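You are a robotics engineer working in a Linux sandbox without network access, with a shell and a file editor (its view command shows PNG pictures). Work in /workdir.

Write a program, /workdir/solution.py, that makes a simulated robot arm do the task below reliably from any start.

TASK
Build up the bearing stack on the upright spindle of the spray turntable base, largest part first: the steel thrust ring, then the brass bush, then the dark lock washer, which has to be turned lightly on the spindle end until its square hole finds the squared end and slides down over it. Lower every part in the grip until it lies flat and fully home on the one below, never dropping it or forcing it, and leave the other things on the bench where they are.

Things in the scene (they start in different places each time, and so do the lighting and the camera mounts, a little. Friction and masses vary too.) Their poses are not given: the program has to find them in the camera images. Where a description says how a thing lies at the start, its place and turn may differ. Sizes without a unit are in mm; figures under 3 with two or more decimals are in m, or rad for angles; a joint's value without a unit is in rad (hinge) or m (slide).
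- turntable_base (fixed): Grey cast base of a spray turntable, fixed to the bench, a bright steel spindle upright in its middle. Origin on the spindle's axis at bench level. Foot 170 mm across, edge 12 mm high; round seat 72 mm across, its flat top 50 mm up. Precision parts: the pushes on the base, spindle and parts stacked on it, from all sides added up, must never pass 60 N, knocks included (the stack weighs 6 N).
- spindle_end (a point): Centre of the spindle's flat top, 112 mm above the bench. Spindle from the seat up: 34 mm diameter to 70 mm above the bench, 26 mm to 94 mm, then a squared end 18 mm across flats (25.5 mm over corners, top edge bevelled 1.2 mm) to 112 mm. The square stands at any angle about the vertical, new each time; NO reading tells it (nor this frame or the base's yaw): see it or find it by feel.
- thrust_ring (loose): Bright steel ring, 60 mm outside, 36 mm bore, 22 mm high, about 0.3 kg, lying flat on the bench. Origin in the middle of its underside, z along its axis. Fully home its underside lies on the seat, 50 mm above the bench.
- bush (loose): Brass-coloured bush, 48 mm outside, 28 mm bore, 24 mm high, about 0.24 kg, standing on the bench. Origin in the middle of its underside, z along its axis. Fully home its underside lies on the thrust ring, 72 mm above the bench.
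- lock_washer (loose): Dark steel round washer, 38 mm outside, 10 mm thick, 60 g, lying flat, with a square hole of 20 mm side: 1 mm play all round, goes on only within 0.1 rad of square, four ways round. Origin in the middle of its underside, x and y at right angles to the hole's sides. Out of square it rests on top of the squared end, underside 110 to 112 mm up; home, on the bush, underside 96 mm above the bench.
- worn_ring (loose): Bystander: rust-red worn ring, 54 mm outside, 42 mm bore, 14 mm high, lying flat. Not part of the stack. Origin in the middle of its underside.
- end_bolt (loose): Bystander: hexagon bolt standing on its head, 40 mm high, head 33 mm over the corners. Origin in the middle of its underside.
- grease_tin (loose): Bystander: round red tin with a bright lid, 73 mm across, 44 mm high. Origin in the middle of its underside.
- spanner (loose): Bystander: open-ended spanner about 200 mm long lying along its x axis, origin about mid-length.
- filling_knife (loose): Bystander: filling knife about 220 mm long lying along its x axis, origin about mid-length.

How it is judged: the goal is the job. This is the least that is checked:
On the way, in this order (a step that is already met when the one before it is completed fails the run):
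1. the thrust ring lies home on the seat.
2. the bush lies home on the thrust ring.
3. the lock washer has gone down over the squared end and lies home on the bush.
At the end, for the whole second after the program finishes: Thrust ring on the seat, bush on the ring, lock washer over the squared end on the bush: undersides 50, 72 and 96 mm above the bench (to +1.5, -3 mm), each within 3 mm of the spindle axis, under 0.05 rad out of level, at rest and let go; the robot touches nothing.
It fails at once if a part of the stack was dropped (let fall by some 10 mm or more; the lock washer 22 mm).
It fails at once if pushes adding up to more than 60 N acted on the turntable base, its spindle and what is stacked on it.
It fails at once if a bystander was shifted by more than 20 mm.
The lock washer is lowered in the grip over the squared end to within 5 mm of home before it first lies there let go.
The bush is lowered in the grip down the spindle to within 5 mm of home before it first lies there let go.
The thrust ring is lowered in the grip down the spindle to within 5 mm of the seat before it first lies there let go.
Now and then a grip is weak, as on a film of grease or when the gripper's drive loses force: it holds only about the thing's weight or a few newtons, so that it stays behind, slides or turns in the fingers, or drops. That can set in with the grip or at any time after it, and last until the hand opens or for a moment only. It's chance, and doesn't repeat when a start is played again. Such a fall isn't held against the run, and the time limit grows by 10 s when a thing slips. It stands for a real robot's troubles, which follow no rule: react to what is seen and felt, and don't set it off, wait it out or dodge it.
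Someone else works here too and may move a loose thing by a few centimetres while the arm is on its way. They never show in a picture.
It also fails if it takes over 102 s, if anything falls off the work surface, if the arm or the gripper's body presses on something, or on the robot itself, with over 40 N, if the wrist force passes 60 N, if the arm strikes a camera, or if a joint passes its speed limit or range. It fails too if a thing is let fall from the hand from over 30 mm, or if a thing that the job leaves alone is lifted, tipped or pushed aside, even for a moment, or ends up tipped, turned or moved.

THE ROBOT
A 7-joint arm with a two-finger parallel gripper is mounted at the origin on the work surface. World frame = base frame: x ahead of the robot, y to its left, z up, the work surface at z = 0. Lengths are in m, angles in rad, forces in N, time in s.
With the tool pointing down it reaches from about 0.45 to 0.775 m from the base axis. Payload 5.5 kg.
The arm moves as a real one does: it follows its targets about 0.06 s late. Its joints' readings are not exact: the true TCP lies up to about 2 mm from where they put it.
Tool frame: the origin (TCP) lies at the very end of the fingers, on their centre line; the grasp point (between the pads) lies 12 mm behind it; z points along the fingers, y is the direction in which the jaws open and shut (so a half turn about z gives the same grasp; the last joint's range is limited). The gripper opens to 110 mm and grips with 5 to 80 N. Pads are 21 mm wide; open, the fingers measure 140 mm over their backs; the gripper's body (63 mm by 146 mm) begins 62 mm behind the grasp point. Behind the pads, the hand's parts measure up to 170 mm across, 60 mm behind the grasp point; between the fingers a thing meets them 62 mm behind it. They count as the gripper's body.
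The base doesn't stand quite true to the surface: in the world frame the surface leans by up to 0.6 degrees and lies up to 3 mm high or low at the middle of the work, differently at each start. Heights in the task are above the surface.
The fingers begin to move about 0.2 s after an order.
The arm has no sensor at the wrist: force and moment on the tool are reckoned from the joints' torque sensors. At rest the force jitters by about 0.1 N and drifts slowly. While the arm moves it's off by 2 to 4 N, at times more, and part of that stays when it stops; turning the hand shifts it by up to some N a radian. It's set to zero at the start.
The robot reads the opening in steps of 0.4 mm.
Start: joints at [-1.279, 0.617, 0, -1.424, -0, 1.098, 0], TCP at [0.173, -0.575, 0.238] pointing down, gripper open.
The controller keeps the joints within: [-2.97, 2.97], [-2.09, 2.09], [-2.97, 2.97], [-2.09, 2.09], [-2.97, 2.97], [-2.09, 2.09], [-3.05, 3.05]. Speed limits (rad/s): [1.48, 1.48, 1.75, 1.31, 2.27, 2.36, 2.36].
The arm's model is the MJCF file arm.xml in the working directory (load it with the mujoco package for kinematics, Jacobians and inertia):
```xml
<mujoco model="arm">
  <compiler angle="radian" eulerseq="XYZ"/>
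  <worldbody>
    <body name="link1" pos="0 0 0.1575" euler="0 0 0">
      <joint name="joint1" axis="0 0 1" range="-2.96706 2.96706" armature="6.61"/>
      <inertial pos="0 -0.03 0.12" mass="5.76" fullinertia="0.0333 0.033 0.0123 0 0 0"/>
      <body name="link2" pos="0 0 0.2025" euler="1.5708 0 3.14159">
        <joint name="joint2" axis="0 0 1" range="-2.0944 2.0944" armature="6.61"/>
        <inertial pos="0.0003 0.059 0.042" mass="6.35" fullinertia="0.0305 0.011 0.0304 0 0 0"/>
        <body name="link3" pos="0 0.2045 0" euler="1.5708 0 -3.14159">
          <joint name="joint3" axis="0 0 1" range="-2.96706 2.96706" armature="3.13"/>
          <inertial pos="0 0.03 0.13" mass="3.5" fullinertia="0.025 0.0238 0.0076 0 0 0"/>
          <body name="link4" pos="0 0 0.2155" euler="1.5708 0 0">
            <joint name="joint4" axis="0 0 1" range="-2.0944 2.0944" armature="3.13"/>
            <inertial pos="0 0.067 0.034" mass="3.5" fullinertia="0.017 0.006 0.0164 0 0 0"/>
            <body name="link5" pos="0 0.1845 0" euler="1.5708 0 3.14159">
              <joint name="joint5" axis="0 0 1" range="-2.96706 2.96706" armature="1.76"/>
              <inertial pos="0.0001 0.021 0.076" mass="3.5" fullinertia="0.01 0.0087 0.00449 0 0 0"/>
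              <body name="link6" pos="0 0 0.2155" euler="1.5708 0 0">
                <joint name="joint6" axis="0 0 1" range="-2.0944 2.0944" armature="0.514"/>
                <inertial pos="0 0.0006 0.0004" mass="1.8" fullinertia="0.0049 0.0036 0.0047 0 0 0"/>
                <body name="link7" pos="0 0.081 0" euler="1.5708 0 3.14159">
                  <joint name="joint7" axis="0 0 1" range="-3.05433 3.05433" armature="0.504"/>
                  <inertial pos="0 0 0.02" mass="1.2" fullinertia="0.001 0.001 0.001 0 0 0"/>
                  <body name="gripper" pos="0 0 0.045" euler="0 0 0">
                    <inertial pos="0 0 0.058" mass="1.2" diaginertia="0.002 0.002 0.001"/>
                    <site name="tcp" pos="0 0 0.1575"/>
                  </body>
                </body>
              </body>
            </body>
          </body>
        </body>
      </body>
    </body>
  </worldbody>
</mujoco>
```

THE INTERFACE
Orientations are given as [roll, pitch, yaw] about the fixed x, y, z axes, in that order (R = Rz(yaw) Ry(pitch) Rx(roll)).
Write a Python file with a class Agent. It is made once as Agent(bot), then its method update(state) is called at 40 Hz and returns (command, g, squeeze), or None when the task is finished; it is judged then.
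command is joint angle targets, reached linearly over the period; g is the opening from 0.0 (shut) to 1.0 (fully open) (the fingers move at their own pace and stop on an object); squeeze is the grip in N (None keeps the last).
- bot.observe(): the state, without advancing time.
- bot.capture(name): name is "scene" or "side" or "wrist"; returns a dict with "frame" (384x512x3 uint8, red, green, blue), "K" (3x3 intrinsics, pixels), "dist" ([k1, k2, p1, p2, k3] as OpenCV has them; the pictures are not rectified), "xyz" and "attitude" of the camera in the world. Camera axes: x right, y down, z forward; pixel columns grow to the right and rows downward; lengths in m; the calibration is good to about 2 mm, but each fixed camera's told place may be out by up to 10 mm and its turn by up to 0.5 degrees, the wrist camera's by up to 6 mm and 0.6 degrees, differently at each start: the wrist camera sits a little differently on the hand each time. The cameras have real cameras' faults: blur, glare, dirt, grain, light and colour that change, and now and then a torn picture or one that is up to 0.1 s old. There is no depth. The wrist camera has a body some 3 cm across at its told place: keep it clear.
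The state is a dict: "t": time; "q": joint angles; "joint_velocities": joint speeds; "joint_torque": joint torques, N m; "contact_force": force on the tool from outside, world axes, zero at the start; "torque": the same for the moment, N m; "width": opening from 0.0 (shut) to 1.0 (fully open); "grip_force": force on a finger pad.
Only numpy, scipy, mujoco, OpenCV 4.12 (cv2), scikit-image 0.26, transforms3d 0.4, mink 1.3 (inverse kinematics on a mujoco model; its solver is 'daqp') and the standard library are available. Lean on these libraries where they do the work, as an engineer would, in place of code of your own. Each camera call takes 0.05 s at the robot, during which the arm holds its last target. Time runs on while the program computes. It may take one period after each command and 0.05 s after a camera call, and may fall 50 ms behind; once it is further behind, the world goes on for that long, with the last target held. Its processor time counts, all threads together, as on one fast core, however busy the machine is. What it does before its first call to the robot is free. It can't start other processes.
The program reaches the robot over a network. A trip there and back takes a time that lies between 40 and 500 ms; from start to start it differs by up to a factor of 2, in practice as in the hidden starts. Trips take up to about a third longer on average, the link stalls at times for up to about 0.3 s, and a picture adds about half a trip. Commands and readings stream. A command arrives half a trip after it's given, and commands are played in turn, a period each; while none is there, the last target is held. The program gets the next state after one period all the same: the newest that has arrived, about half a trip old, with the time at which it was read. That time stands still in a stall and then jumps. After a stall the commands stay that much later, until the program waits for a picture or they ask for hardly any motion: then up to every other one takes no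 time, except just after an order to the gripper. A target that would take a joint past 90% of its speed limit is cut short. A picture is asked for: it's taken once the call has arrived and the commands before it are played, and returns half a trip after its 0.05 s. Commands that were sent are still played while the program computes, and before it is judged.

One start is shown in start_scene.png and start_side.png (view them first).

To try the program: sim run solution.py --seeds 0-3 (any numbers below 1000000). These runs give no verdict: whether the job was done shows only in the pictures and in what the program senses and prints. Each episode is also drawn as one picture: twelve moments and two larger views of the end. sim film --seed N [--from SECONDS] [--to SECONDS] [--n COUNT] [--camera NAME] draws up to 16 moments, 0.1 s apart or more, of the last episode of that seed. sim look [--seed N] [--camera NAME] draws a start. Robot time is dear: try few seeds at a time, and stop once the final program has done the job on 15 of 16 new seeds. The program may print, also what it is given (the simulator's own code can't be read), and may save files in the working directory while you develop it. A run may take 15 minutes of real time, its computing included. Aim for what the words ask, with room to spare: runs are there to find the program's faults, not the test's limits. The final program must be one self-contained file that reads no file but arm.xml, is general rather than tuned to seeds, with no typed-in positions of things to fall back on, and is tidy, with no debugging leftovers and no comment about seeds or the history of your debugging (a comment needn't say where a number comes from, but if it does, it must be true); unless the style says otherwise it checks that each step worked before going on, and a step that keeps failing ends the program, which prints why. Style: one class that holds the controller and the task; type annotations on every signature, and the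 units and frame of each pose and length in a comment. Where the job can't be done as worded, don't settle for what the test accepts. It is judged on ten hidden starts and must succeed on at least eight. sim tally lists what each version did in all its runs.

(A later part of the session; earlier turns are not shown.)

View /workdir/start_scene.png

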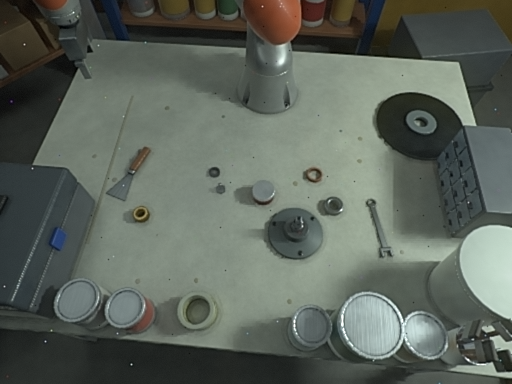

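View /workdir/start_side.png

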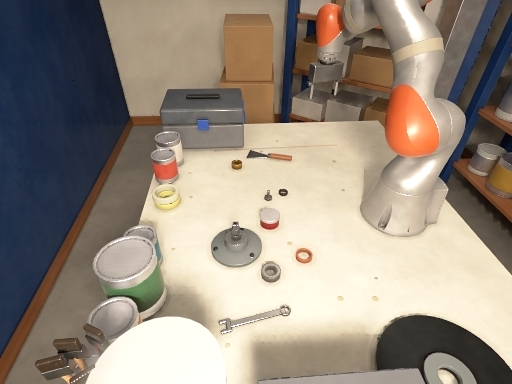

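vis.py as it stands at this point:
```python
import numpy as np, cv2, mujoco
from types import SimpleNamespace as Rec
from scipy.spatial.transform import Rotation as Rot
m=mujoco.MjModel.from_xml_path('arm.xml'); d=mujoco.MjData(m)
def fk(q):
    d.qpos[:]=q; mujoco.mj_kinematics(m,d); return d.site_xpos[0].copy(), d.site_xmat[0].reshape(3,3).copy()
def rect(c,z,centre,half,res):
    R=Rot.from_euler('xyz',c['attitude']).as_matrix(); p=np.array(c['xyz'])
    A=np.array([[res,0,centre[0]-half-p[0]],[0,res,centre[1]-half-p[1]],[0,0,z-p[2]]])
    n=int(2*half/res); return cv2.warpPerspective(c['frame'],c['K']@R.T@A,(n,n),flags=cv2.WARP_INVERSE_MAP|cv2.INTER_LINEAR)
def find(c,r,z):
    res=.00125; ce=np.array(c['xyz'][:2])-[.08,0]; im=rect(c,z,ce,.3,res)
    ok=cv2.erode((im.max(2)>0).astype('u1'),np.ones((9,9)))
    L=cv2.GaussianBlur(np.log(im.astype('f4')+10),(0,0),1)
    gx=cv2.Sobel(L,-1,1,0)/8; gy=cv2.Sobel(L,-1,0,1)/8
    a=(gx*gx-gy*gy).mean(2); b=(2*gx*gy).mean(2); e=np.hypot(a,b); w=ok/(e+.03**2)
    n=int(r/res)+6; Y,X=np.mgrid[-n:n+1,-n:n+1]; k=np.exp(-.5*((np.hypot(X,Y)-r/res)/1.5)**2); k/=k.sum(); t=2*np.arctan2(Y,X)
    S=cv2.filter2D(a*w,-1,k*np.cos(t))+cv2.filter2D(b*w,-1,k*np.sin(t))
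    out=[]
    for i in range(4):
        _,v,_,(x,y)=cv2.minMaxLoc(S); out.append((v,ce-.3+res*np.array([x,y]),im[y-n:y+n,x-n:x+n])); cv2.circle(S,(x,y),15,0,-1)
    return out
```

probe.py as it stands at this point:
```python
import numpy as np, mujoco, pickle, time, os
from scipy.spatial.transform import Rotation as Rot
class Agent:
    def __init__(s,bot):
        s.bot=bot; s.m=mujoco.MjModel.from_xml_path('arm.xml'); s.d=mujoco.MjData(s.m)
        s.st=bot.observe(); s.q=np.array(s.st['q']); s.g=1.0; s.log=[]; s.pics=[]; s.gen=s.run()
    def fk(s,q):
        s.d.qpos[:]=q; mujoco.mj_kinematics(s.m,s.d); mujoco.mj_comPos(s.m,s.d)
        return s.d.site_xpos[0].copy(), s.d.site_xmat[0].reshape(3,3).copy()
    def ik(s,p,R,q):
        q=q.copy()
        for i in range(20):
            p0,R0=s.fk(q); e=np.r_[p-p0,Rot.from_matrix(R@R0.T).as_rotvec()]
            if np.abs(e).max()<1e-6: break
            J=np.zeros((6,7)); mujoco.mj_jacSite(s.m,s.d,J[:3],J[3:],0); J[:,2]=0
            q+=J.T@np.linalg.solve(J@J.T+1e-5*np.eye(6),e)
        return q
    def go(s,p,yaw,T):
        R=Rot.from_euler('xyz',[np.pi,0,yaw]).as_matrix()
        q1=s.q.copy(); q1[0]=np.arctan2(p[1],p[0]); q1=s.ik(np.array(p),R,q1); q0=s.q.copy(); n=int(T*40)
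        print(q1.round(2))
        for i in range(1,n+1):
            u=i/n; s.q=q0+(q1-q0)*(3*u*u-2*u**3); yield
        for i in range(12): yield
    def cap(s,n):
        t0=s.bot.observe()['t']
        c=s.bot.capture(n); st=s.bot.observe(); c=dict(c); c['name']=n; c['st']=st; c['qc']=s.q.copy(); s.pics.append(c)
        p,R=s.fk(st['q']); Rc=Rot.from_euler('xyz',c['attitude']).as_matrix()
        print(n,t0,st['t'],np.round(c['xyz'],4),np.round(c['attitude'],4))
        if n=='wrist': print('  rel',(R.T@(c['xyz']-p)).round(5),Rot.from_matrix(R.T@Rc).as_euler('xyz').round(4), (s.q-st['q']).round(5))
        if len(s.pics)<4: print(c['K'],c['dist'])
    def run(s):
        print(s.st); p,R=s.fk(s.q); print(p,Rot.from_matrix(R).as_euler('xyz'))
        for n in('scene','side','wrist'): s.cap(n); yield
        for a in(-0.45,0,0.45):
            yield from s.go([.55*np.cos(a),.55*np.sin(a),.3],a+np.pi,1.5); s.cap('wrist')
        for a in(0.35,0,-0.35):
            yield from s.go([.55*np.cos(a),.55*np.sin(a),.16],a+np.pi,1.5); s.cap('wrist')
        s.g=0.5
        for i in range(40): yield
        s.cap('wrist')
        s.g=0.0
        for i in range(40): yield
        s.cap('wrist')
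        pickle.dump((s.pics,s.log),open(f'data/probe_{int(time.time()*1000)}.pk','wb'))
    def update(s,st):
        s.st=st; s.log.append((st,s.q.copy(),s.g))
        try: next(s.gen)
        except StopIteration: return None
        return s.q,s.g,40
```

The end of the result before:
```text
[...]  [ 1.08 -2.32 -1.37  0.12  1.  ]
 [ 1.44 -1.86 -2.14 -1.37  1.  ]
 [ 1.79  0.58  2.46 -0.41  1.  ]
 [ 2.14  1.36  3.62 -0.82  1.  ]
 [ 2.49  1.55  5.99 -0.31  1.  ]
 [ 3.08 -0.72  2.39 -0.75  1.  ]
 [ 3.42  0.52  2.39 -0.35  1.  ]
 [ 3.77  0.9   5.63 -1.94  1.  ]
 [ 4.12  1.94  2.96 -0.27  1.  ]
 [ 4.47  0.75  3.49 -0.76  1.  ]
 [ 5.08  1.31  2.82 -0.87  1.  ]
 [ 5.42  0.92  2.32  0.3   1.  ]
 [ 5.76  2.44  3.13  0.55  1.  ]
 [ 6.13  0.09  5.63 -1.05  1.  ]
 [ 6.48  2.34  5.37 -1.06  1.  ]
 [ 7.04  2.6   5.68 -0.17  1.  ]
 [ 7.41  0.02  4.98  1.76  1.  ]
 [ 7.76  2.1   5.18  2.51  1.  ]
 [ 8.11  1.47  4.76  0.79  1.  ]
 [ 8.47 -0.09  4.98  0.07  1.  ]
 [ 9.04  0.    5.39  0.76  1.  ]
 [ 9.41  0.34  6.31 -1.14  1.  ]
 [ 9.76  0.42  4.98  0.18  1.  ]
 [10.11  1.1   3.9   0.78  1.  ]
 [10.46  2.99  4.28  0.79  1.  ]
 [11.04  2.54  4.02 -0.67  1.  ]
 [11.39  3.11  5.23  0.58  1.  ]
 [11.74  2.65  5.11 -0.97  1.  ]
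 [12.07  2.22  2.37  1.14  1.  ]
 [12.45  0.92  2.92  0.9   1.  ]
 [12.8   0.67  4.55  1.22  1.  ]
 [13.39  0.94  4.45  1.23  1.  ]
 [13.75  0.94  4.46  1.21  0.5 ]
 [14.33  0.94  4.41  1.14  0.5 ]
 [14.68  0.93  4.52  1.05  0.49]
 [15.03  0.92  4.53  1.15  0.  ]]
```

```bash
cd /workdir; cat > probe2.py <<'E'
exec(open('probe.py').read().split("    def run(s)")[0])
Base=Agent
class Agent(Base):
    def pose(s,p,R,T):
        q1=s.q.copy(); q1[0]=np.arctan2(p[1],p[0]); q1=s.ik(np.array(p),R,q1); q0=s.q.copy(); n=int(T*40)
        for i in range(1,n+1):
            u=i/n; s.q=q0+(q1-q0)*(3*u*u-2*u**3); yield
        for i in range(8): yield
    def cap(s,n):
        c=dict(s.bot.capture('wrist')); c['name']=n; c['st']=s.bot.observe(); c['qc']=s.q.copy(); s.pics.append(c)
    def run(s):
        c=s.bot.capture('scene'); one=c['xyz'][2]<1.03
        B=np.array([.567,-.066,0] if one else [.523,-.1,0]); W=np.array([.527,-.375,0] if one else [.609,-.238,0]); U=np.array([.527,.356,0] if one else [.508,.21,0])
        RR=lambda a,t=0:(Rot.from_euler('xyz',[np.pi,0,a+np.pi])*Rot.from_euler('y',t)).as_matrix()
        for a in(-.42,0,.42):
            yield from s.pose([.57*np.cos(a),.57*np.sin(a),.35],RR(a,-.305),1.1); s.cap('survey')
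        e=lambda a:np.array([np.cos(a),np.sin(a),0]); Z=np.array([0,0,1.])
        a=np.arctan2(B[1],B[0])
        for r,z,y,t in((-.02,.25,0,0),(-.06,.16,0,0),(-.02,.14,0,0),(-.03,.15,1.,0),(-.03,.15,-1.,0),(-.02,.17,0,-.3),(-.02,.15,0,.25)):
            yield from s.pose(B+r*e(a+y)+z*Z,RR(a+y,t),1.3); s.cap('base')
        for P in(U,W):
            a=np.arctan2(P[1],P[0])
            yield from s.pose(P-.06*e(a)+.17*Z,RR(a),1.3)
            yield from s.pose(P-.06*e(a)+.10*Z,RR(a),.6); s.cap('near')
            yield from s.pose(P+.04*Z,RR(a),.7); s.cap('low')
            if P is U: yield from s.pose(P+.17*Z,RR(a),.7)
        yield from s.pose(P+.009*Z,RR(a),.7); s.cap('grasp')
        f0=s.st['contact_force'][2]; z=.009
        while s.st['contact_force'][2]-f0<6 and z>-.008:
            z-=.0001; s.q=s.ik(P+z*Z,RR(a),s.q); yield
        for i in range(20): yield
        s.cap('touch')
        for st,q,g in s.log[-50::2]: print(round(st['t'],3),round(s.fk(q)[0][2]*1e3,2),round(s.fk(st['q'])[0][2]*1e3,2),st['contact_force'].round(1))
        yield from s.pose(P+(z+.003)*Z,RR(a),.3); s.g=0
        for i in range(50): yield
        s.cap('grip'); print(s.st['width']*110,s.st['grip_force'])
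        yield from s.pose(P+.02*Z,RR(a),.5); s.cap('held')
        yield from s.pose(P+(z+.003)*Z,RR(a),.5)
        pickle.dump((s.pics,s.log),open(f'data/p2_{int(one)}.pk','wb'))
    def update(s,st):
        s.st=st; s.log.append((st,s.q.copy(),s.g))
        try: next(s.gen)
        except StopIteration: return None
        return s.q,s.g,15
E
python - <<'E'
s=open('probe.py').read().split("    def run(s)")[0]
t=open('probe2.py').read().split('\n',1)[1]
open('probe2.py','w').write(s+t)
E
sim run probe2.py --seeds 1-2; python -c "
import cv2,numpy as np,pickle,glob
for k in (0,1):
  P,L=pickle.load(open(f'data/p2_{k}.pk','rb'))
  im=[cv2.convertScaleAbs(p['frame'][...,::-1],alpha=1+k*.8) for p in P]; im=im[:14]+im[-2:]
  cv2.imwrite(f'm{k}.png',np.vstack([np.hstack(im[i:i+4]) for i in range(0,16,4)]))
"
```

View /workdir/m0.png

View /workdir/m1.png

```text
seed 1: ran (35.13 s)
  peaks (forces smoothed over 0.04 s; joint_speed as a share of its limit): {'wrist_N': 41.83, 'joint_speed': 0.9}
  printed:
    28.525 1.2 2.42 [ 2.6  1.7 -0.6]
    28.575 1.0 2.22 [ 2.6  1.6 -0.6]
    28.625 0.8 2.02 [ 2.7  1.6 -0.8]
    28.667 0.6 1.85 [ 2.5  1.5 -0.9]
    28.708 0.4 1.68 [ 2.5  1.8 -1.3]
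    28.767 0.2 1.45 [ 2.7  1.7 -1.2]
    28.8 0.0 1.32 [ 2.8  1.5 -1. ]
    28.858 -0.2 1.09 [ 2.3  2.  -1.1]
    28.917 -0.4 0.85 [ 2.7  2.2 -1.6]
    28.958 -0.6 0.68 [ 3.   2.3 -1.7]
    29.017 -0.8 0.45 [ 3.1  2.5 -1.3]
    29.067 -1.0 0.25 [ 3.3  3.  -1.1]
    29.125 -1.2 0.02 [ 3.4  3.3 -1.5]
    29.167 -1.4 -0.15 [ 3.4  3.4 -1.5]
    29.225 -1.6 -0.38 [2.9 3.8 2.5]
    29.275 -1.7 -0.44 [1.2 5.6 9.1]
    29.325 -1.7 -0.49 [-0.5  7.1 14.9]
    29.358 -1.7 -0.52 [-1.4  8.1 18.9]
    29.392 -1.7 -0.55 [-2.4  9.3 22.9]
    29.458 -1.7 -0.61 [-4.2 11.3 30.8]
    29.525 -1.7 -0.66 [-6.2 13.6 38.9]
    29.575 -1.7 -0.66 [-6.3 13.8 39. ]
    29.625 -1.7 -0.66 [-6.3 13.6 38.2]
    29.675 -1.7 -0.66 [-6.2 13.6 38. ]
    29.725 -1.7 -0.65 [-6.2 13.6 38. ]
    36.973936651583706 14.999802988371016
seed 2: ran (35.58 s)
  peaks (forces smoothed over 0.04 s; joint_speed as a share of its limit): {'wrist_N': 32.03, 'joint_speed': 0.9}; upsets: ['thrust_ring was moved 19 mm at 18.2 s']
  printed:
    29.075 -0.4 0.49 [ 1.2 -0.9  0.3]
    29.117 -0.6 0.32 [ 1.3 -1.1  0.5]
    29.175 -0.8 0.08 [ 1.1 -1.4  0.7]
    29.225 -1.0 -0.12 [ 0.8 -1.7  0.6]
    29.267 -1.2 -0.28 [ 0.7 -1.4  0.5]
    29.308 -1.4 -0.45 [ 0.5 -1.4  0.3]
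    29.358 -1.6 -0.65 [ 0.4 -1.   0.4]
    29.425 -1.8 -0.91 [ 0.1 -1.1  0.7]
    29.475 -2.0 -1.12 [ 0.1 -1.3  1.1]
    29.517 -2.2 -1.28 [-0.2 -1.4  0.9]
    29.575 -2.4 -1.52 [-0.  -1.1  0.9]
    29.617 -2.6 -1.68 [-0.1 -1.   0.8]
    29.675 -2.8 -1.92 [-0.2 -1.2  0.9]
    29.725 -3.0 -2.12 [-0.  -1.1  0.9]
    29.767 -3.2 -2.28 [-0.8 -1.4  3. ]
    29.825 -3.3 -2.36 [-4.1 -1.  12. ]
    29.867 -3.3 -2.4 [-6.1 -0.7 16.7]
    29.925 -3.3 -2.45 [-8.7 -0.3 23.7]
    29.958 -3.3 -2.47 [-10.1  -0.2  27.5]
    30.008 -3.3 -2.5 [-12.1   0.3  32.4]
    30.042 -3.3 -2.5 [-12.    0.2  31.4]
    30.117 -3.3 -2.49 [-11.7   0.2  30.6]
    30.175 -3.3 -2.49 [-11.7   0.2  30.6]
    30.225 -3.3 -2.49 [-11.7   0.3  30.6]
    30.275 -3.3 -2.49 [-11.7   0.1  30.6]
    36.973936651583706 14.99984422702255
seed 1 drawn, picture: /workdir/pics/film_4_1.png
seed 2 drawn, picture: /workdir/pics/film_4_2.png
2 run
```

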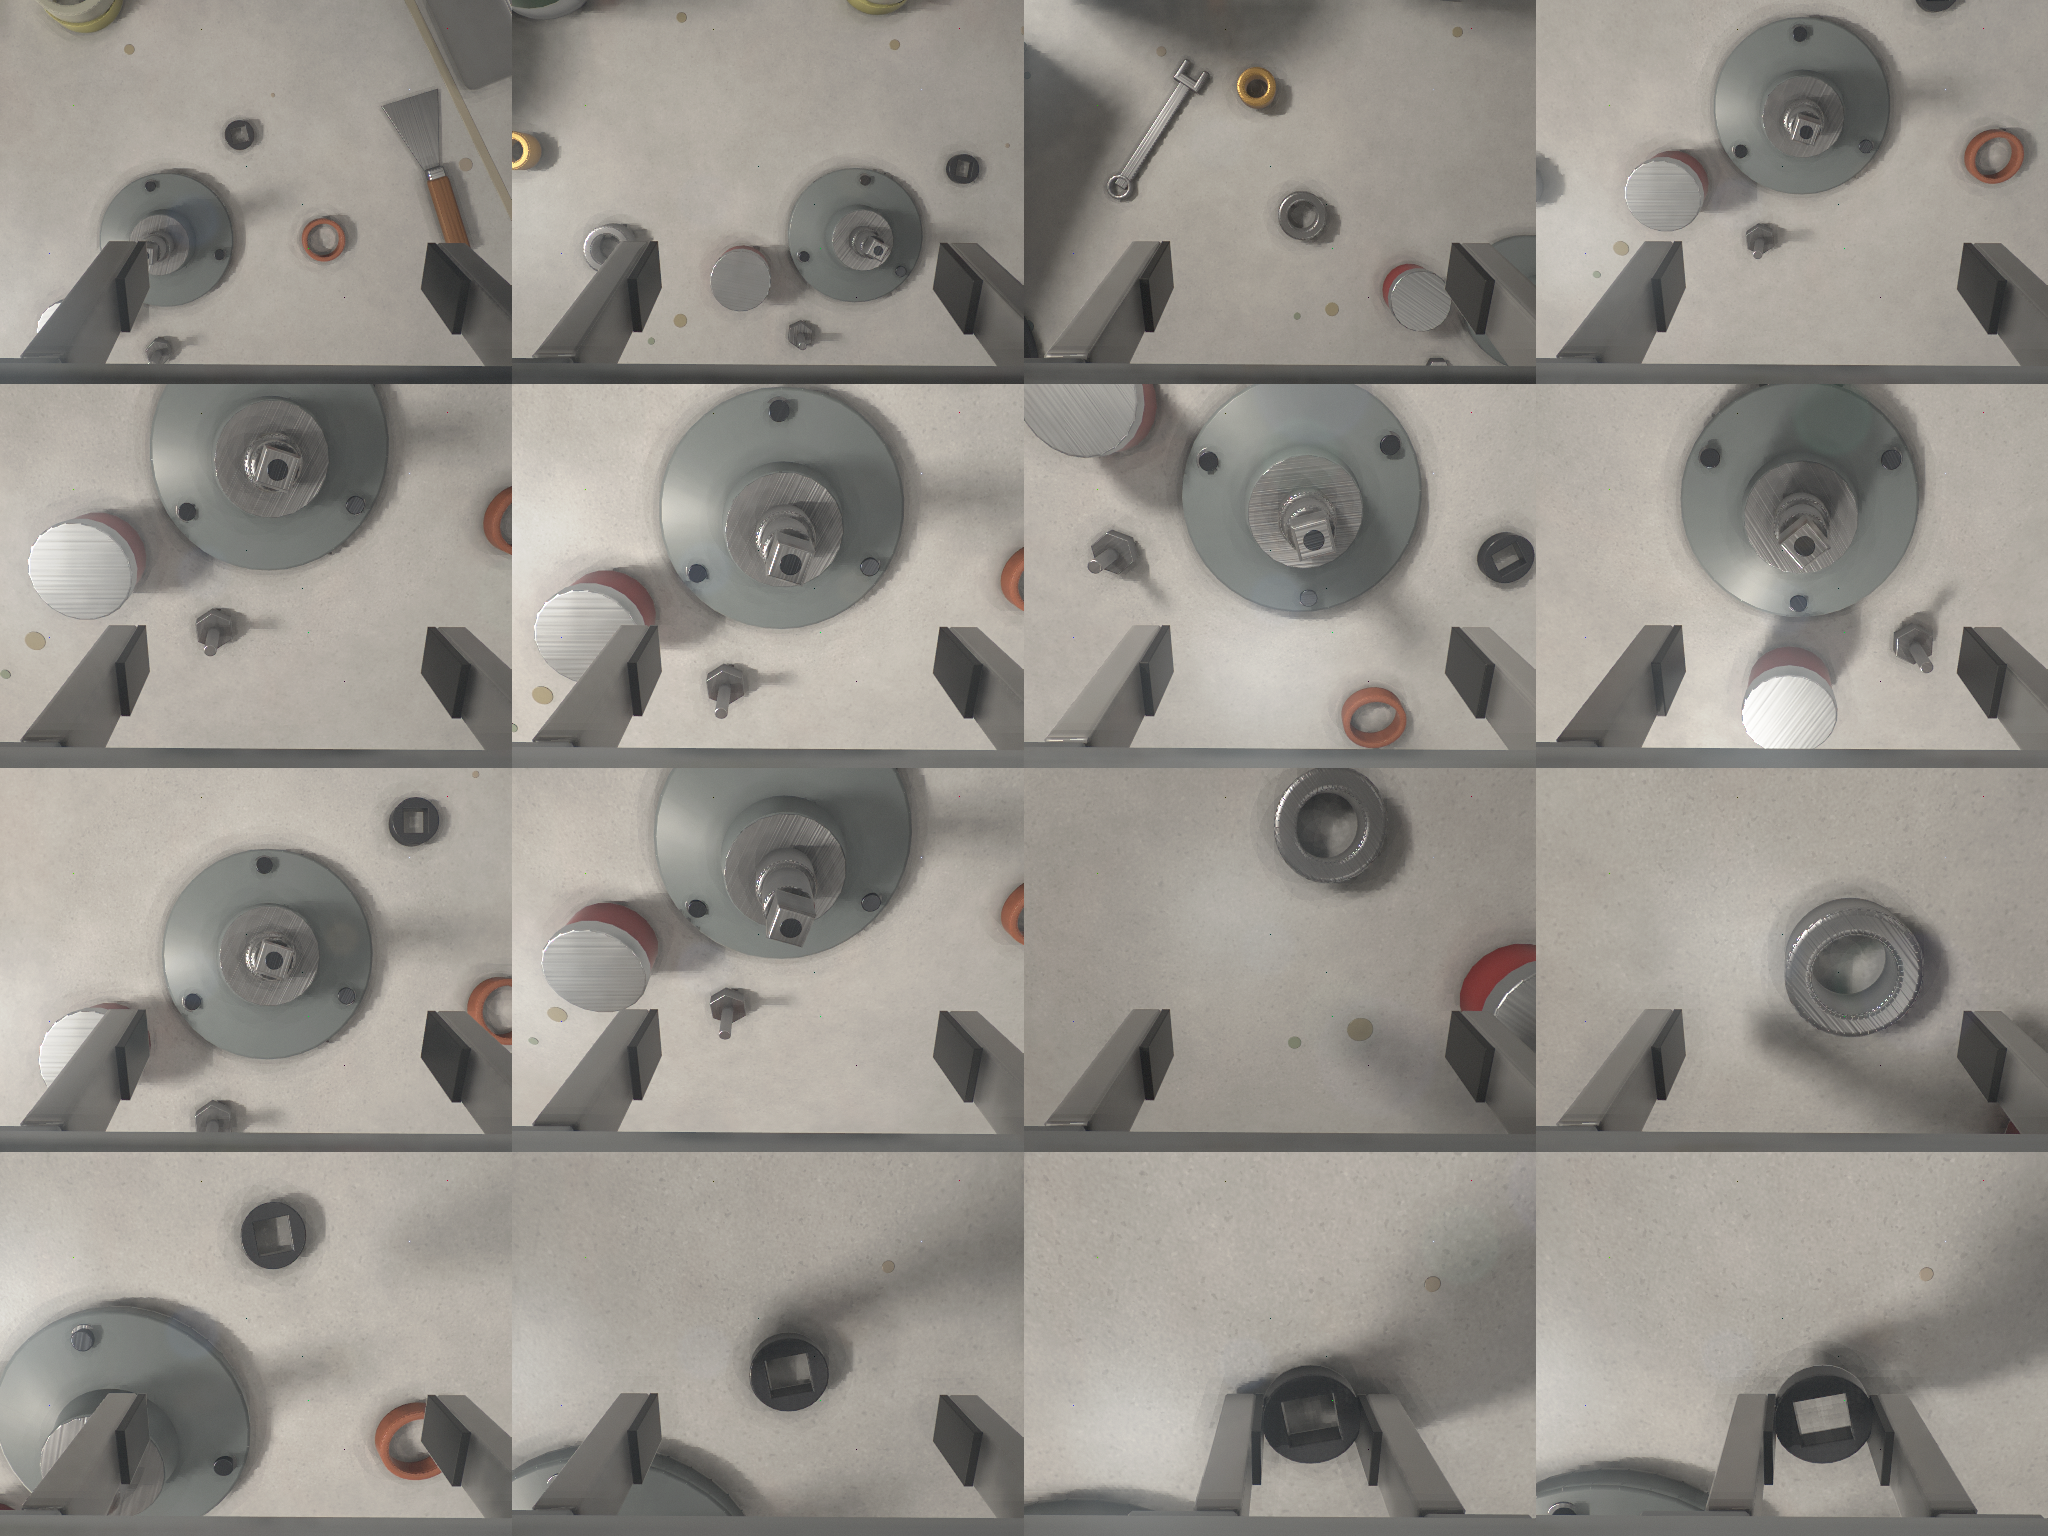

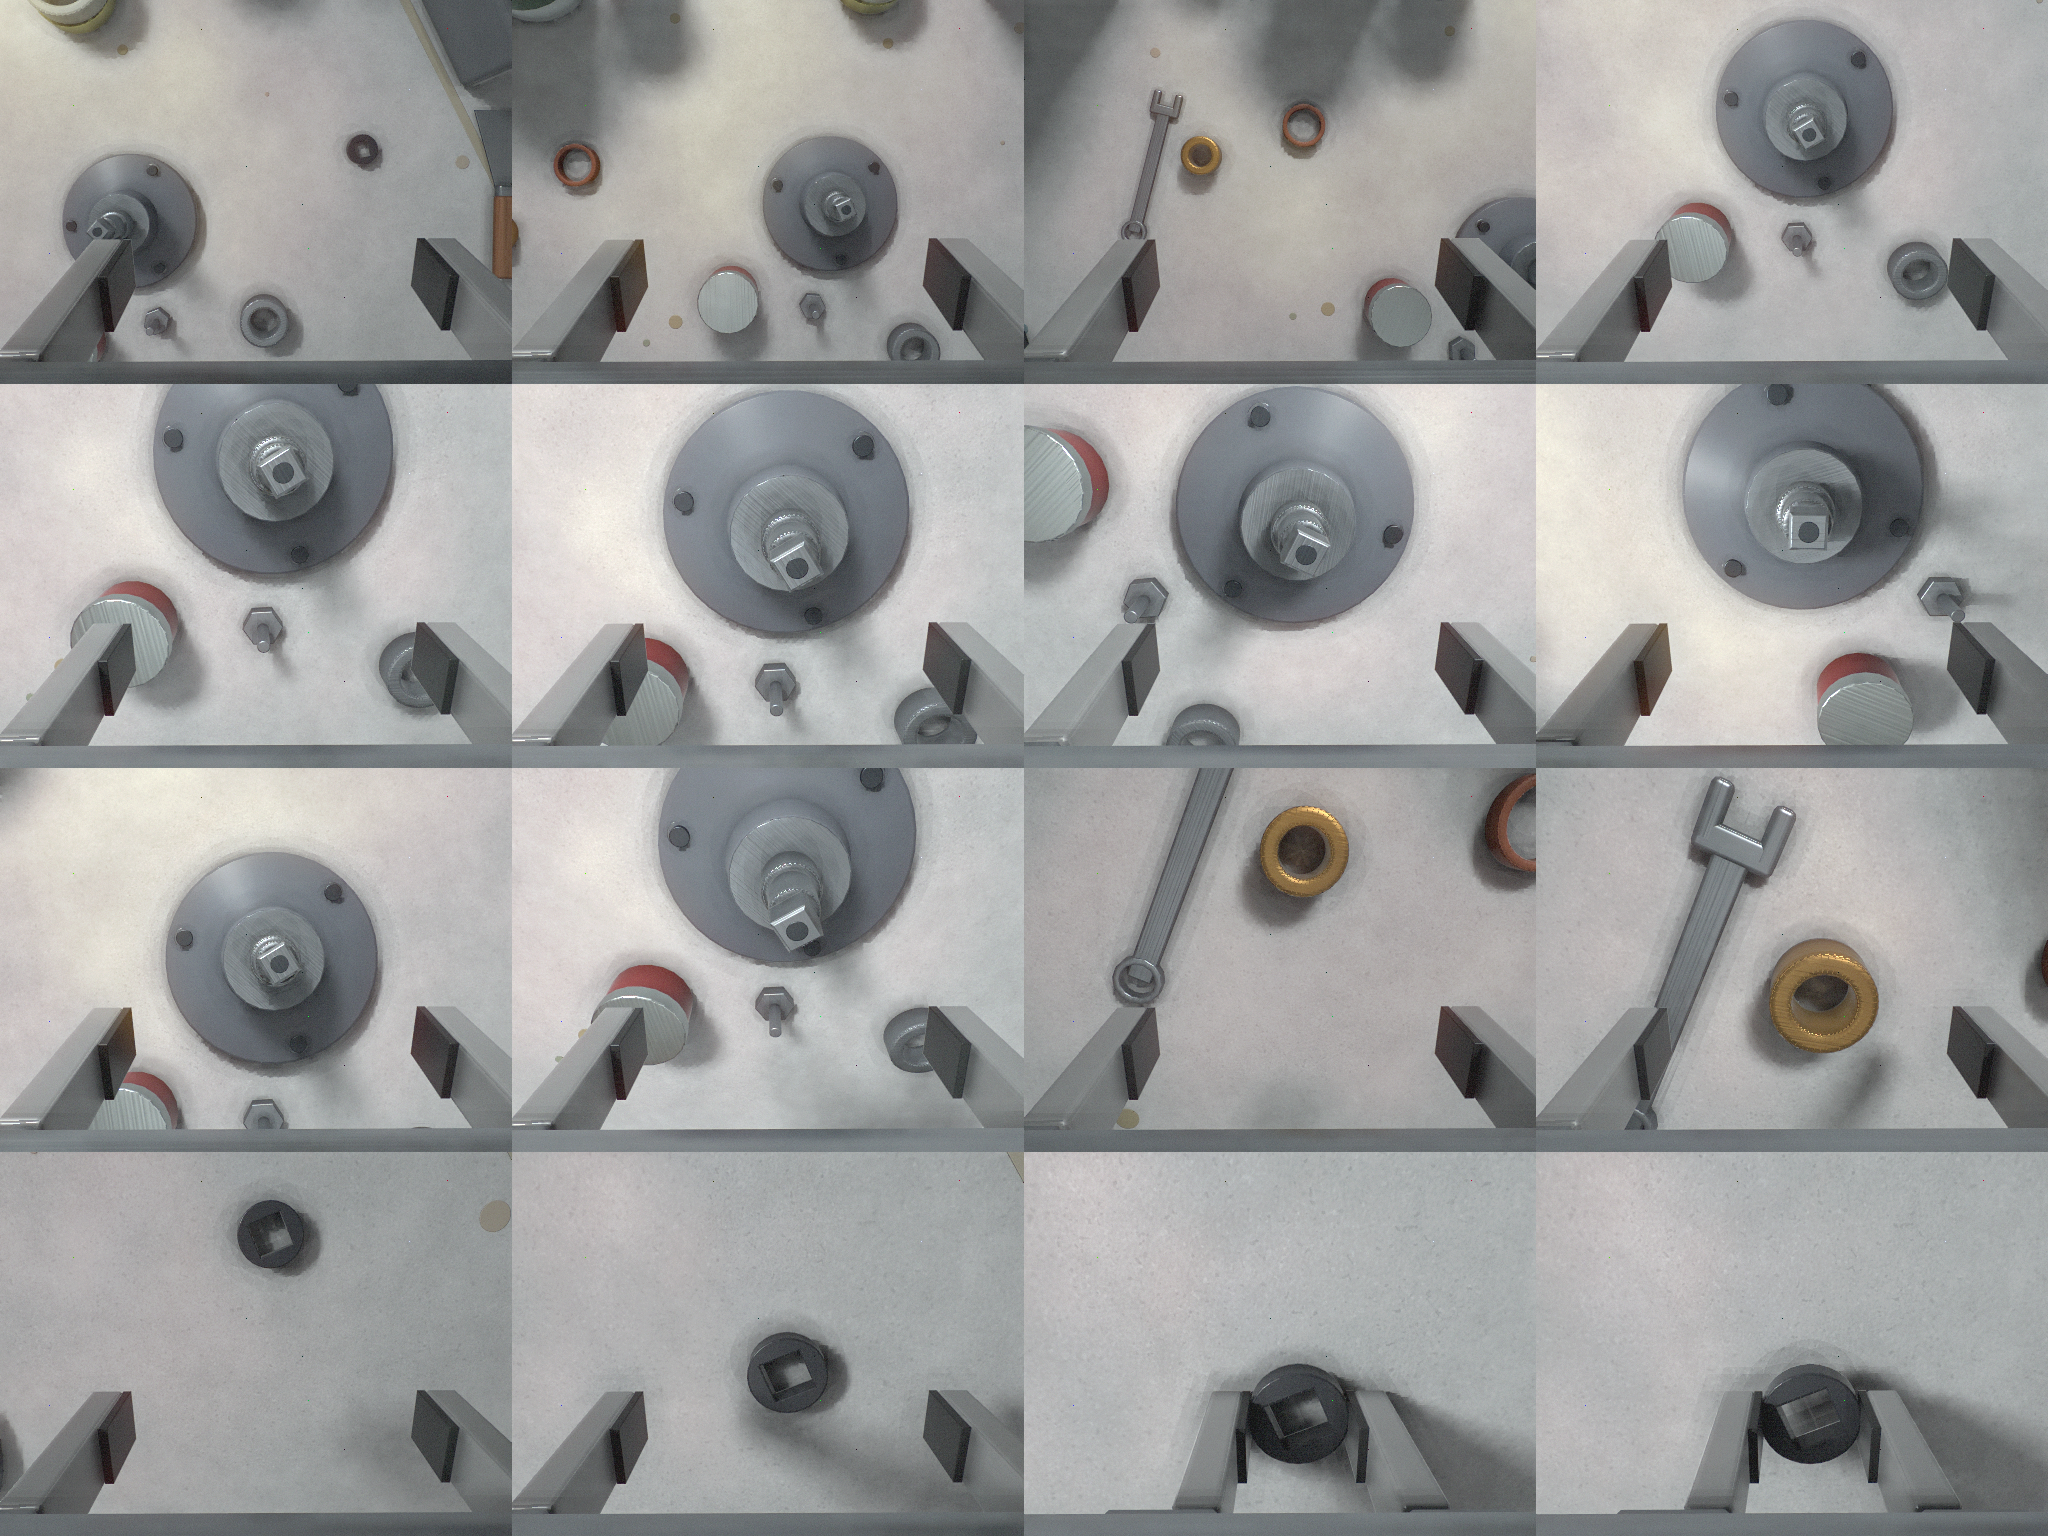

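```bash
cd /workdir; cat > cal.py <<'E'
from vis import *
import pickle,sys
from scipy.optimize import least_squares
rv=lambda v:cv2.Rodrigues(np.asarray(v,float))[0]
def mk(c):
    p,R=fk(c['st']['q']); Rc=Rot.from_euler('xyz',c['attitude']).as_matrix()
    I=c['frame'].astype('f4'); S=cv2.GaussianBlur(I,(0,0),.8); n=cv2.blur(I,(25,25))+12
    gx=cv2.Sobel(S,-1,1,0)/(8*n); gy=cv2.Sobel(S,-1,0,1)/(8*n)
    return Rec(rgb=c['frame'],p=p,R=R,K=c['K'],tp=R.T@(c['xyz']-p),tR=R.T@Rc,E=np.dstack([(gx*gx-gy*gy).mean(2),(2*gx*gy).mean(2)]),w=c['st']['width']*.11,name=c['name'])
def proj(v,m,P,world=True):
    if world: P=(P-v.p)@v.R
    c=(P-v.tp-m[:3])@(rv(m[3:6])@v.tR); return c[...,:2]/c[...,2:]*v.K[0,0]+v.K[:2,2]
def eye(v,m): return v.p+v.R@(v.tp+m[:3])
def strength(v,u,n):
    s=cv2.remap(v.E,u.astype('f4'),None,cv2.INTER_LINEAR)
    return np.sqrt(np.maximum(0,s[...,0]*(n[:,0]**2-n[:,1]**2)+s[...,1]*2*n[:,0]*n[:,1]))
def normals(u,u2):
    t=u2-u; t/=np.linalg.norm(t,axis=1)[:,None]; return np.c_[t[:,1],-t[:,0]]
def snap(v,u,n,r):
    s=np.arange(-r,r+.01,.25); e=strength(v,u+s[:,None,None]*n,n); e=cv2.GaussianBlur(e,(1,7),1.5)
    pk=np.zeros_like(e); pk[1:-1]=e[1:-1]*((e[1:-1]>e[:-2])&(e[1:-1]>=e[2:]))
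    k=(pk*np.exp(-.5*(s/r)**2)[:,None]).argmax(0); b=pk[k,np.arange(len(k))]
    return u+s[k][:,None]*n, b/(b+.03)
def line(a,b,n):
    a=np.array(a,float);b=np.array(b,float); return np.c_[a+np.linspace(.1,.9,n)[:,None]*(b-a),np.tile((b-a)/np.linalg.norm(b-a),(n,1))]
def circ(r,z,n):
    t=np.arange(n)*2*np.pi/n; return np.c_[r*np.cos(t),r*np.sin(t),z+0*t,-np.sin(t),np.cos(t),0*t]
def fing(g):
    o=[]
    for s in(-1,1):
        y=s*(.055+g[0]); h=.0105+g[1]
        o+=[line((-h,y,0),(h,y,0),8),line((h,y,0),(h,y,-.024),8),line((-h,y,0),(-h,y+s*.014,0),8)]
    return np.vstack(o)
def base(v,x,g):
    e=eye(v,x)-x[6:9]; f=circ(.085+g[2],0,64); face=((e-f[:,:3])*f[:,:3]).sum(1)>0; f[~face,2]=.012+g[3]
    return np.vstack([f,circ(.036+g[4],.05,40),circ(.0045+g[5],.112,24)])
def wp(x,P): return P@rv([x[9],x[10],0]).T+x[6:9]
def fit(V,x,g,rs,free,usef=True):
    for r in rs:
        M=[]
        for v in V:
            O=base(v,x,g); u=proj(v,x,wp(x,O[:,:3])); n=normals(u,proj(v,x,wp(x,O[:,:3]+1e-4*O[:,3:]))); t,w=snap(v,u,n,r)
            O=fing(g); u=proj(v,x,O[:,:3],0); n2=normals(u,proj(v,x,O[:,:3]+1e-4*O[:,3:],0)); t2,w2=snap(v,u,n2,r)
            M.append((t,n,w,t2,n2,w2*usef))
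        def res(y):
            x=y[:11]; G=g.copy(); G[free]=y[11:]; o=[]
            for v,(t,n,w,t2,n2,w2) in zip(V,M):
                o+=[w*((proj(v,x,wp(x,base(v,x,G)[:,:3]))-t)*n).sum(1), w2*((proj(v,x,fing(G)[:,:3],0)-t2)*n2).sum(1)]
            return np.concatenate(o)
        S=least_squares(res,np.r_[x,g[free]],loss='cauchy',f_scale=max(.3,r/8),x_scale=1e-3,max_nfev=10); x=S.x[:11]; g=g.copy(); g[free]=S.x[11:]
    return x,g,np.median(abs(S.fun[S.fun!=0]))
np.set_printoptions(precision=2,suppress=True,linewidth=170)
if __name__=='__main__':
  for k,B in((0,[.523,-.1,0]),(1,[.567,-.066,0])):
    P,L=pickle.load(open(f'data/p2_{k}.pk','rb')); V=[mk(c) for c in P if c['name']=='base']
    x=np.r_[np.zeros(6),B,0,0]; g=np.zeros(6)
    O=fing(g); v=V[0]; u=proj(v,x,O[:,:3],0); n=normals(u,proj(v,x,O[:,:3]+1e-4*O[:,3:],0))
    D=np.mgrid[-12:13,-12:13,-8:9].reshape(3,-1).T*[.0007,.0007,.001]; e=strength(v,proj(v,x,O[:,:3]-D[:,None],0),n); x[:3]=D[(e/(e+.1)).mean(1).argmax()]; print(x[:3]*1e3)
    x,g,r=fit(V,x,g,[20,12,8,5,3,2,2],[]); print('fixed',x*1e3,r)
    x,g,r=fit(V,x,g,[3,2,2],[2,3,4,5]); print('basefree',x*1e3,g*1e3,r)
    x2,g2,r=fit(V,x,g,[3,2,2],[2,3,4,5],False); print('nofing',x2*1e3,g2*1e3,r)
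    x2,g2,r=fit(V,x,g,[3,2,2],[0,1,2,3,4,5]); print('all',x2*1e3,g2*1e3,r)
    for sub in([0,2],[0,1,2],[0,3,4],[0,2,3],[2,3,4]): print(sub,fit([V[i] for i in sub],x,g,[3,2,2],[])[0]*1e3)
    v=V[2]; im=cv2.resize(cv2.convertScaleAbs(v.rgb[...,::-1],alpha=1+k*.8),None,fx=3.5,fy=3.5,interpolation=cv2.INTER_CUBIC)
    for u in np.vstack([proj(v,x,wp(x,base(v,x,g)[:,:3])),proj(v,x,fing(g)[:,:3],0)]): cv2.circle(im,tuple(((u+.5)*3.5).astype(int).tolist()),1,(0,255,0),-1)
    cv2.imwrite(f'm{k}.png',im); np.save(f'data/x{k}.npy',x)
E
python cal.py
```

View /workdir/m0.png

```text
[-4.2  0.7  1. ]
fixed [ -3.9    0.54   0.95  -3.53  -0.99  -3.96 529.44 -98.75  -2.05   6.09   0.9 ] 0.20231407096066115
basefree [ -4.04   0.29   1.01  -4.53  -0.08  -3.02 529.37 -98.7   -1.16   5.94  -1.27] [ 0.    0.   -0.1  -0.43 -1.06  0.43] 0.1871971704230845
nofing [ -4.2   -0.13   0.51  -5.16   0.19  -0.39 529.33 -98.81  -1.01   6.5   -1.41] [ 0.    0.   -0.07 -0.26 -1.    0.44] 0.18878920930312892
all [ -4.29   0.37   0.62  -4.39   0.48  -3.24 529.38 -98.69  -1.17   5.99  -1.06] [ 0.14 -0.08  0.03 -0.48 -1.    0.44] 0.16118956291132058
[0, 2] [ -4.06  -0.21   0.93  -7.41  -0.2   -1.95 529.43 -98.36  -1.17   8.52  -1.55]
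[0, 1, 2] [ -4.04  -0.25   0.93  -7.53  -0.32  -1.75 529.47 -98.34  -1.18   8.23  -1.94]
[0, 3, 4] [ -4.04   0.43   1.01  -3.89  -0.04  -3.3  529.28 -98.84  -1.12   5.25  -0.97]
[0, 2, 3] [ -4.14   0.26   1.09  -4.86   0.79  -3.08 529.05 -98.76  -1.36   5.73  -0.13]
[2, 3, 4] [ -3.92   0.73   0.99  -2.52  -0.81  -4.35 529.3  -98.86  -1.34   4.36  -1.07]
[-2.1 -4.2  3. ]
fixed [ -1.48  -3.91   2.51   3.78  -3.17   2.73 568.02 -73.    -1.84   1.8    9.8 ] 0.20834889221084008
basefree [ -1.5   -4.15   2.5    2.85  -3.07   3.73 567.85 -72.87  -0.68  -1.98   9.65] [ 0.    0.    0.05 -1.14 -1.01  0.47] 0.19026978496342767
nofing [ -1.8   -4.59   1.59   1.96  -2.69   5.27 567.84 -73.    -0.49  -1.18   9.54] [ 0.    0.    0.29 -1.27 -0.9   0.48] 0.17493983800245122
all [ -1.96  -4.05   1.91   3.11  -1.99   3.46 567.85 -72.91  -0.88  -1.96   9.79] [ 0.24 -0.06  0.25 -1.01 -0.89  0.49] 0.1794310694712393
[0, 2] [ -1.48  -4.53   2.46   0.52  -3.32   4.4  567.95 -72.56  -0.64   0.16   9.39]
[0, 1, 2] [ -1.43  -4.65   2.49  -0.04  -3.52   5.02 567.93 -72.41  -0.75   0.98   9.25]
[0, 3, 4] [ -1.53  -4.12   2.51   3.04  -2.96   3.68 567.8  -72.96  -0.71  -2.32   9.45]
[0, 2, 3] [ -1.58  -4.21   2.55   2.42  -2.44   3.62 567.61 -72.91  -0.81  -2.18  10.47]
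[2, 3, 4] [ -1.4   -3.71   2.48   4.95  -3.66   2.25 567.87 -73.05  -0.77  -3.63   9.08]
```

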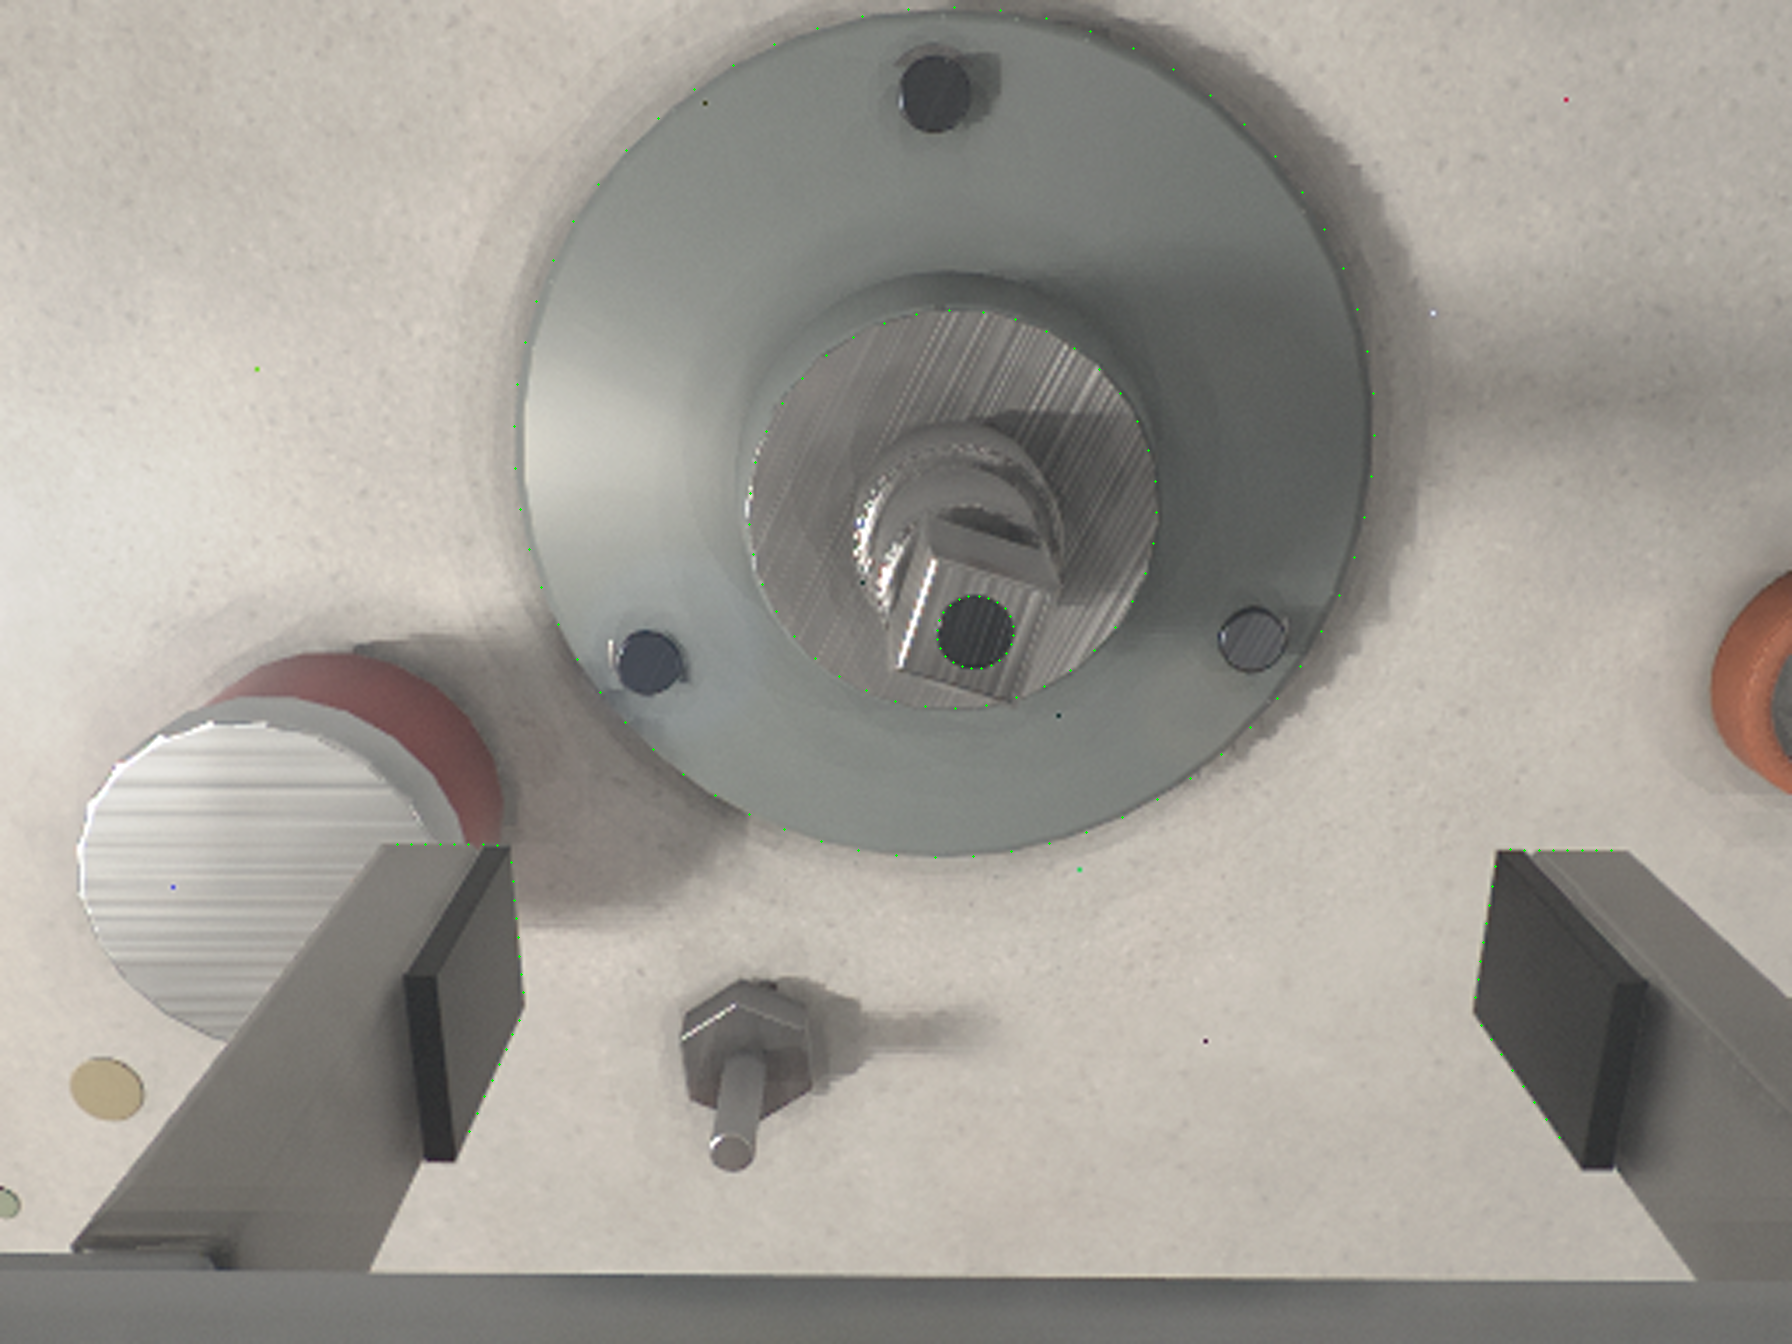

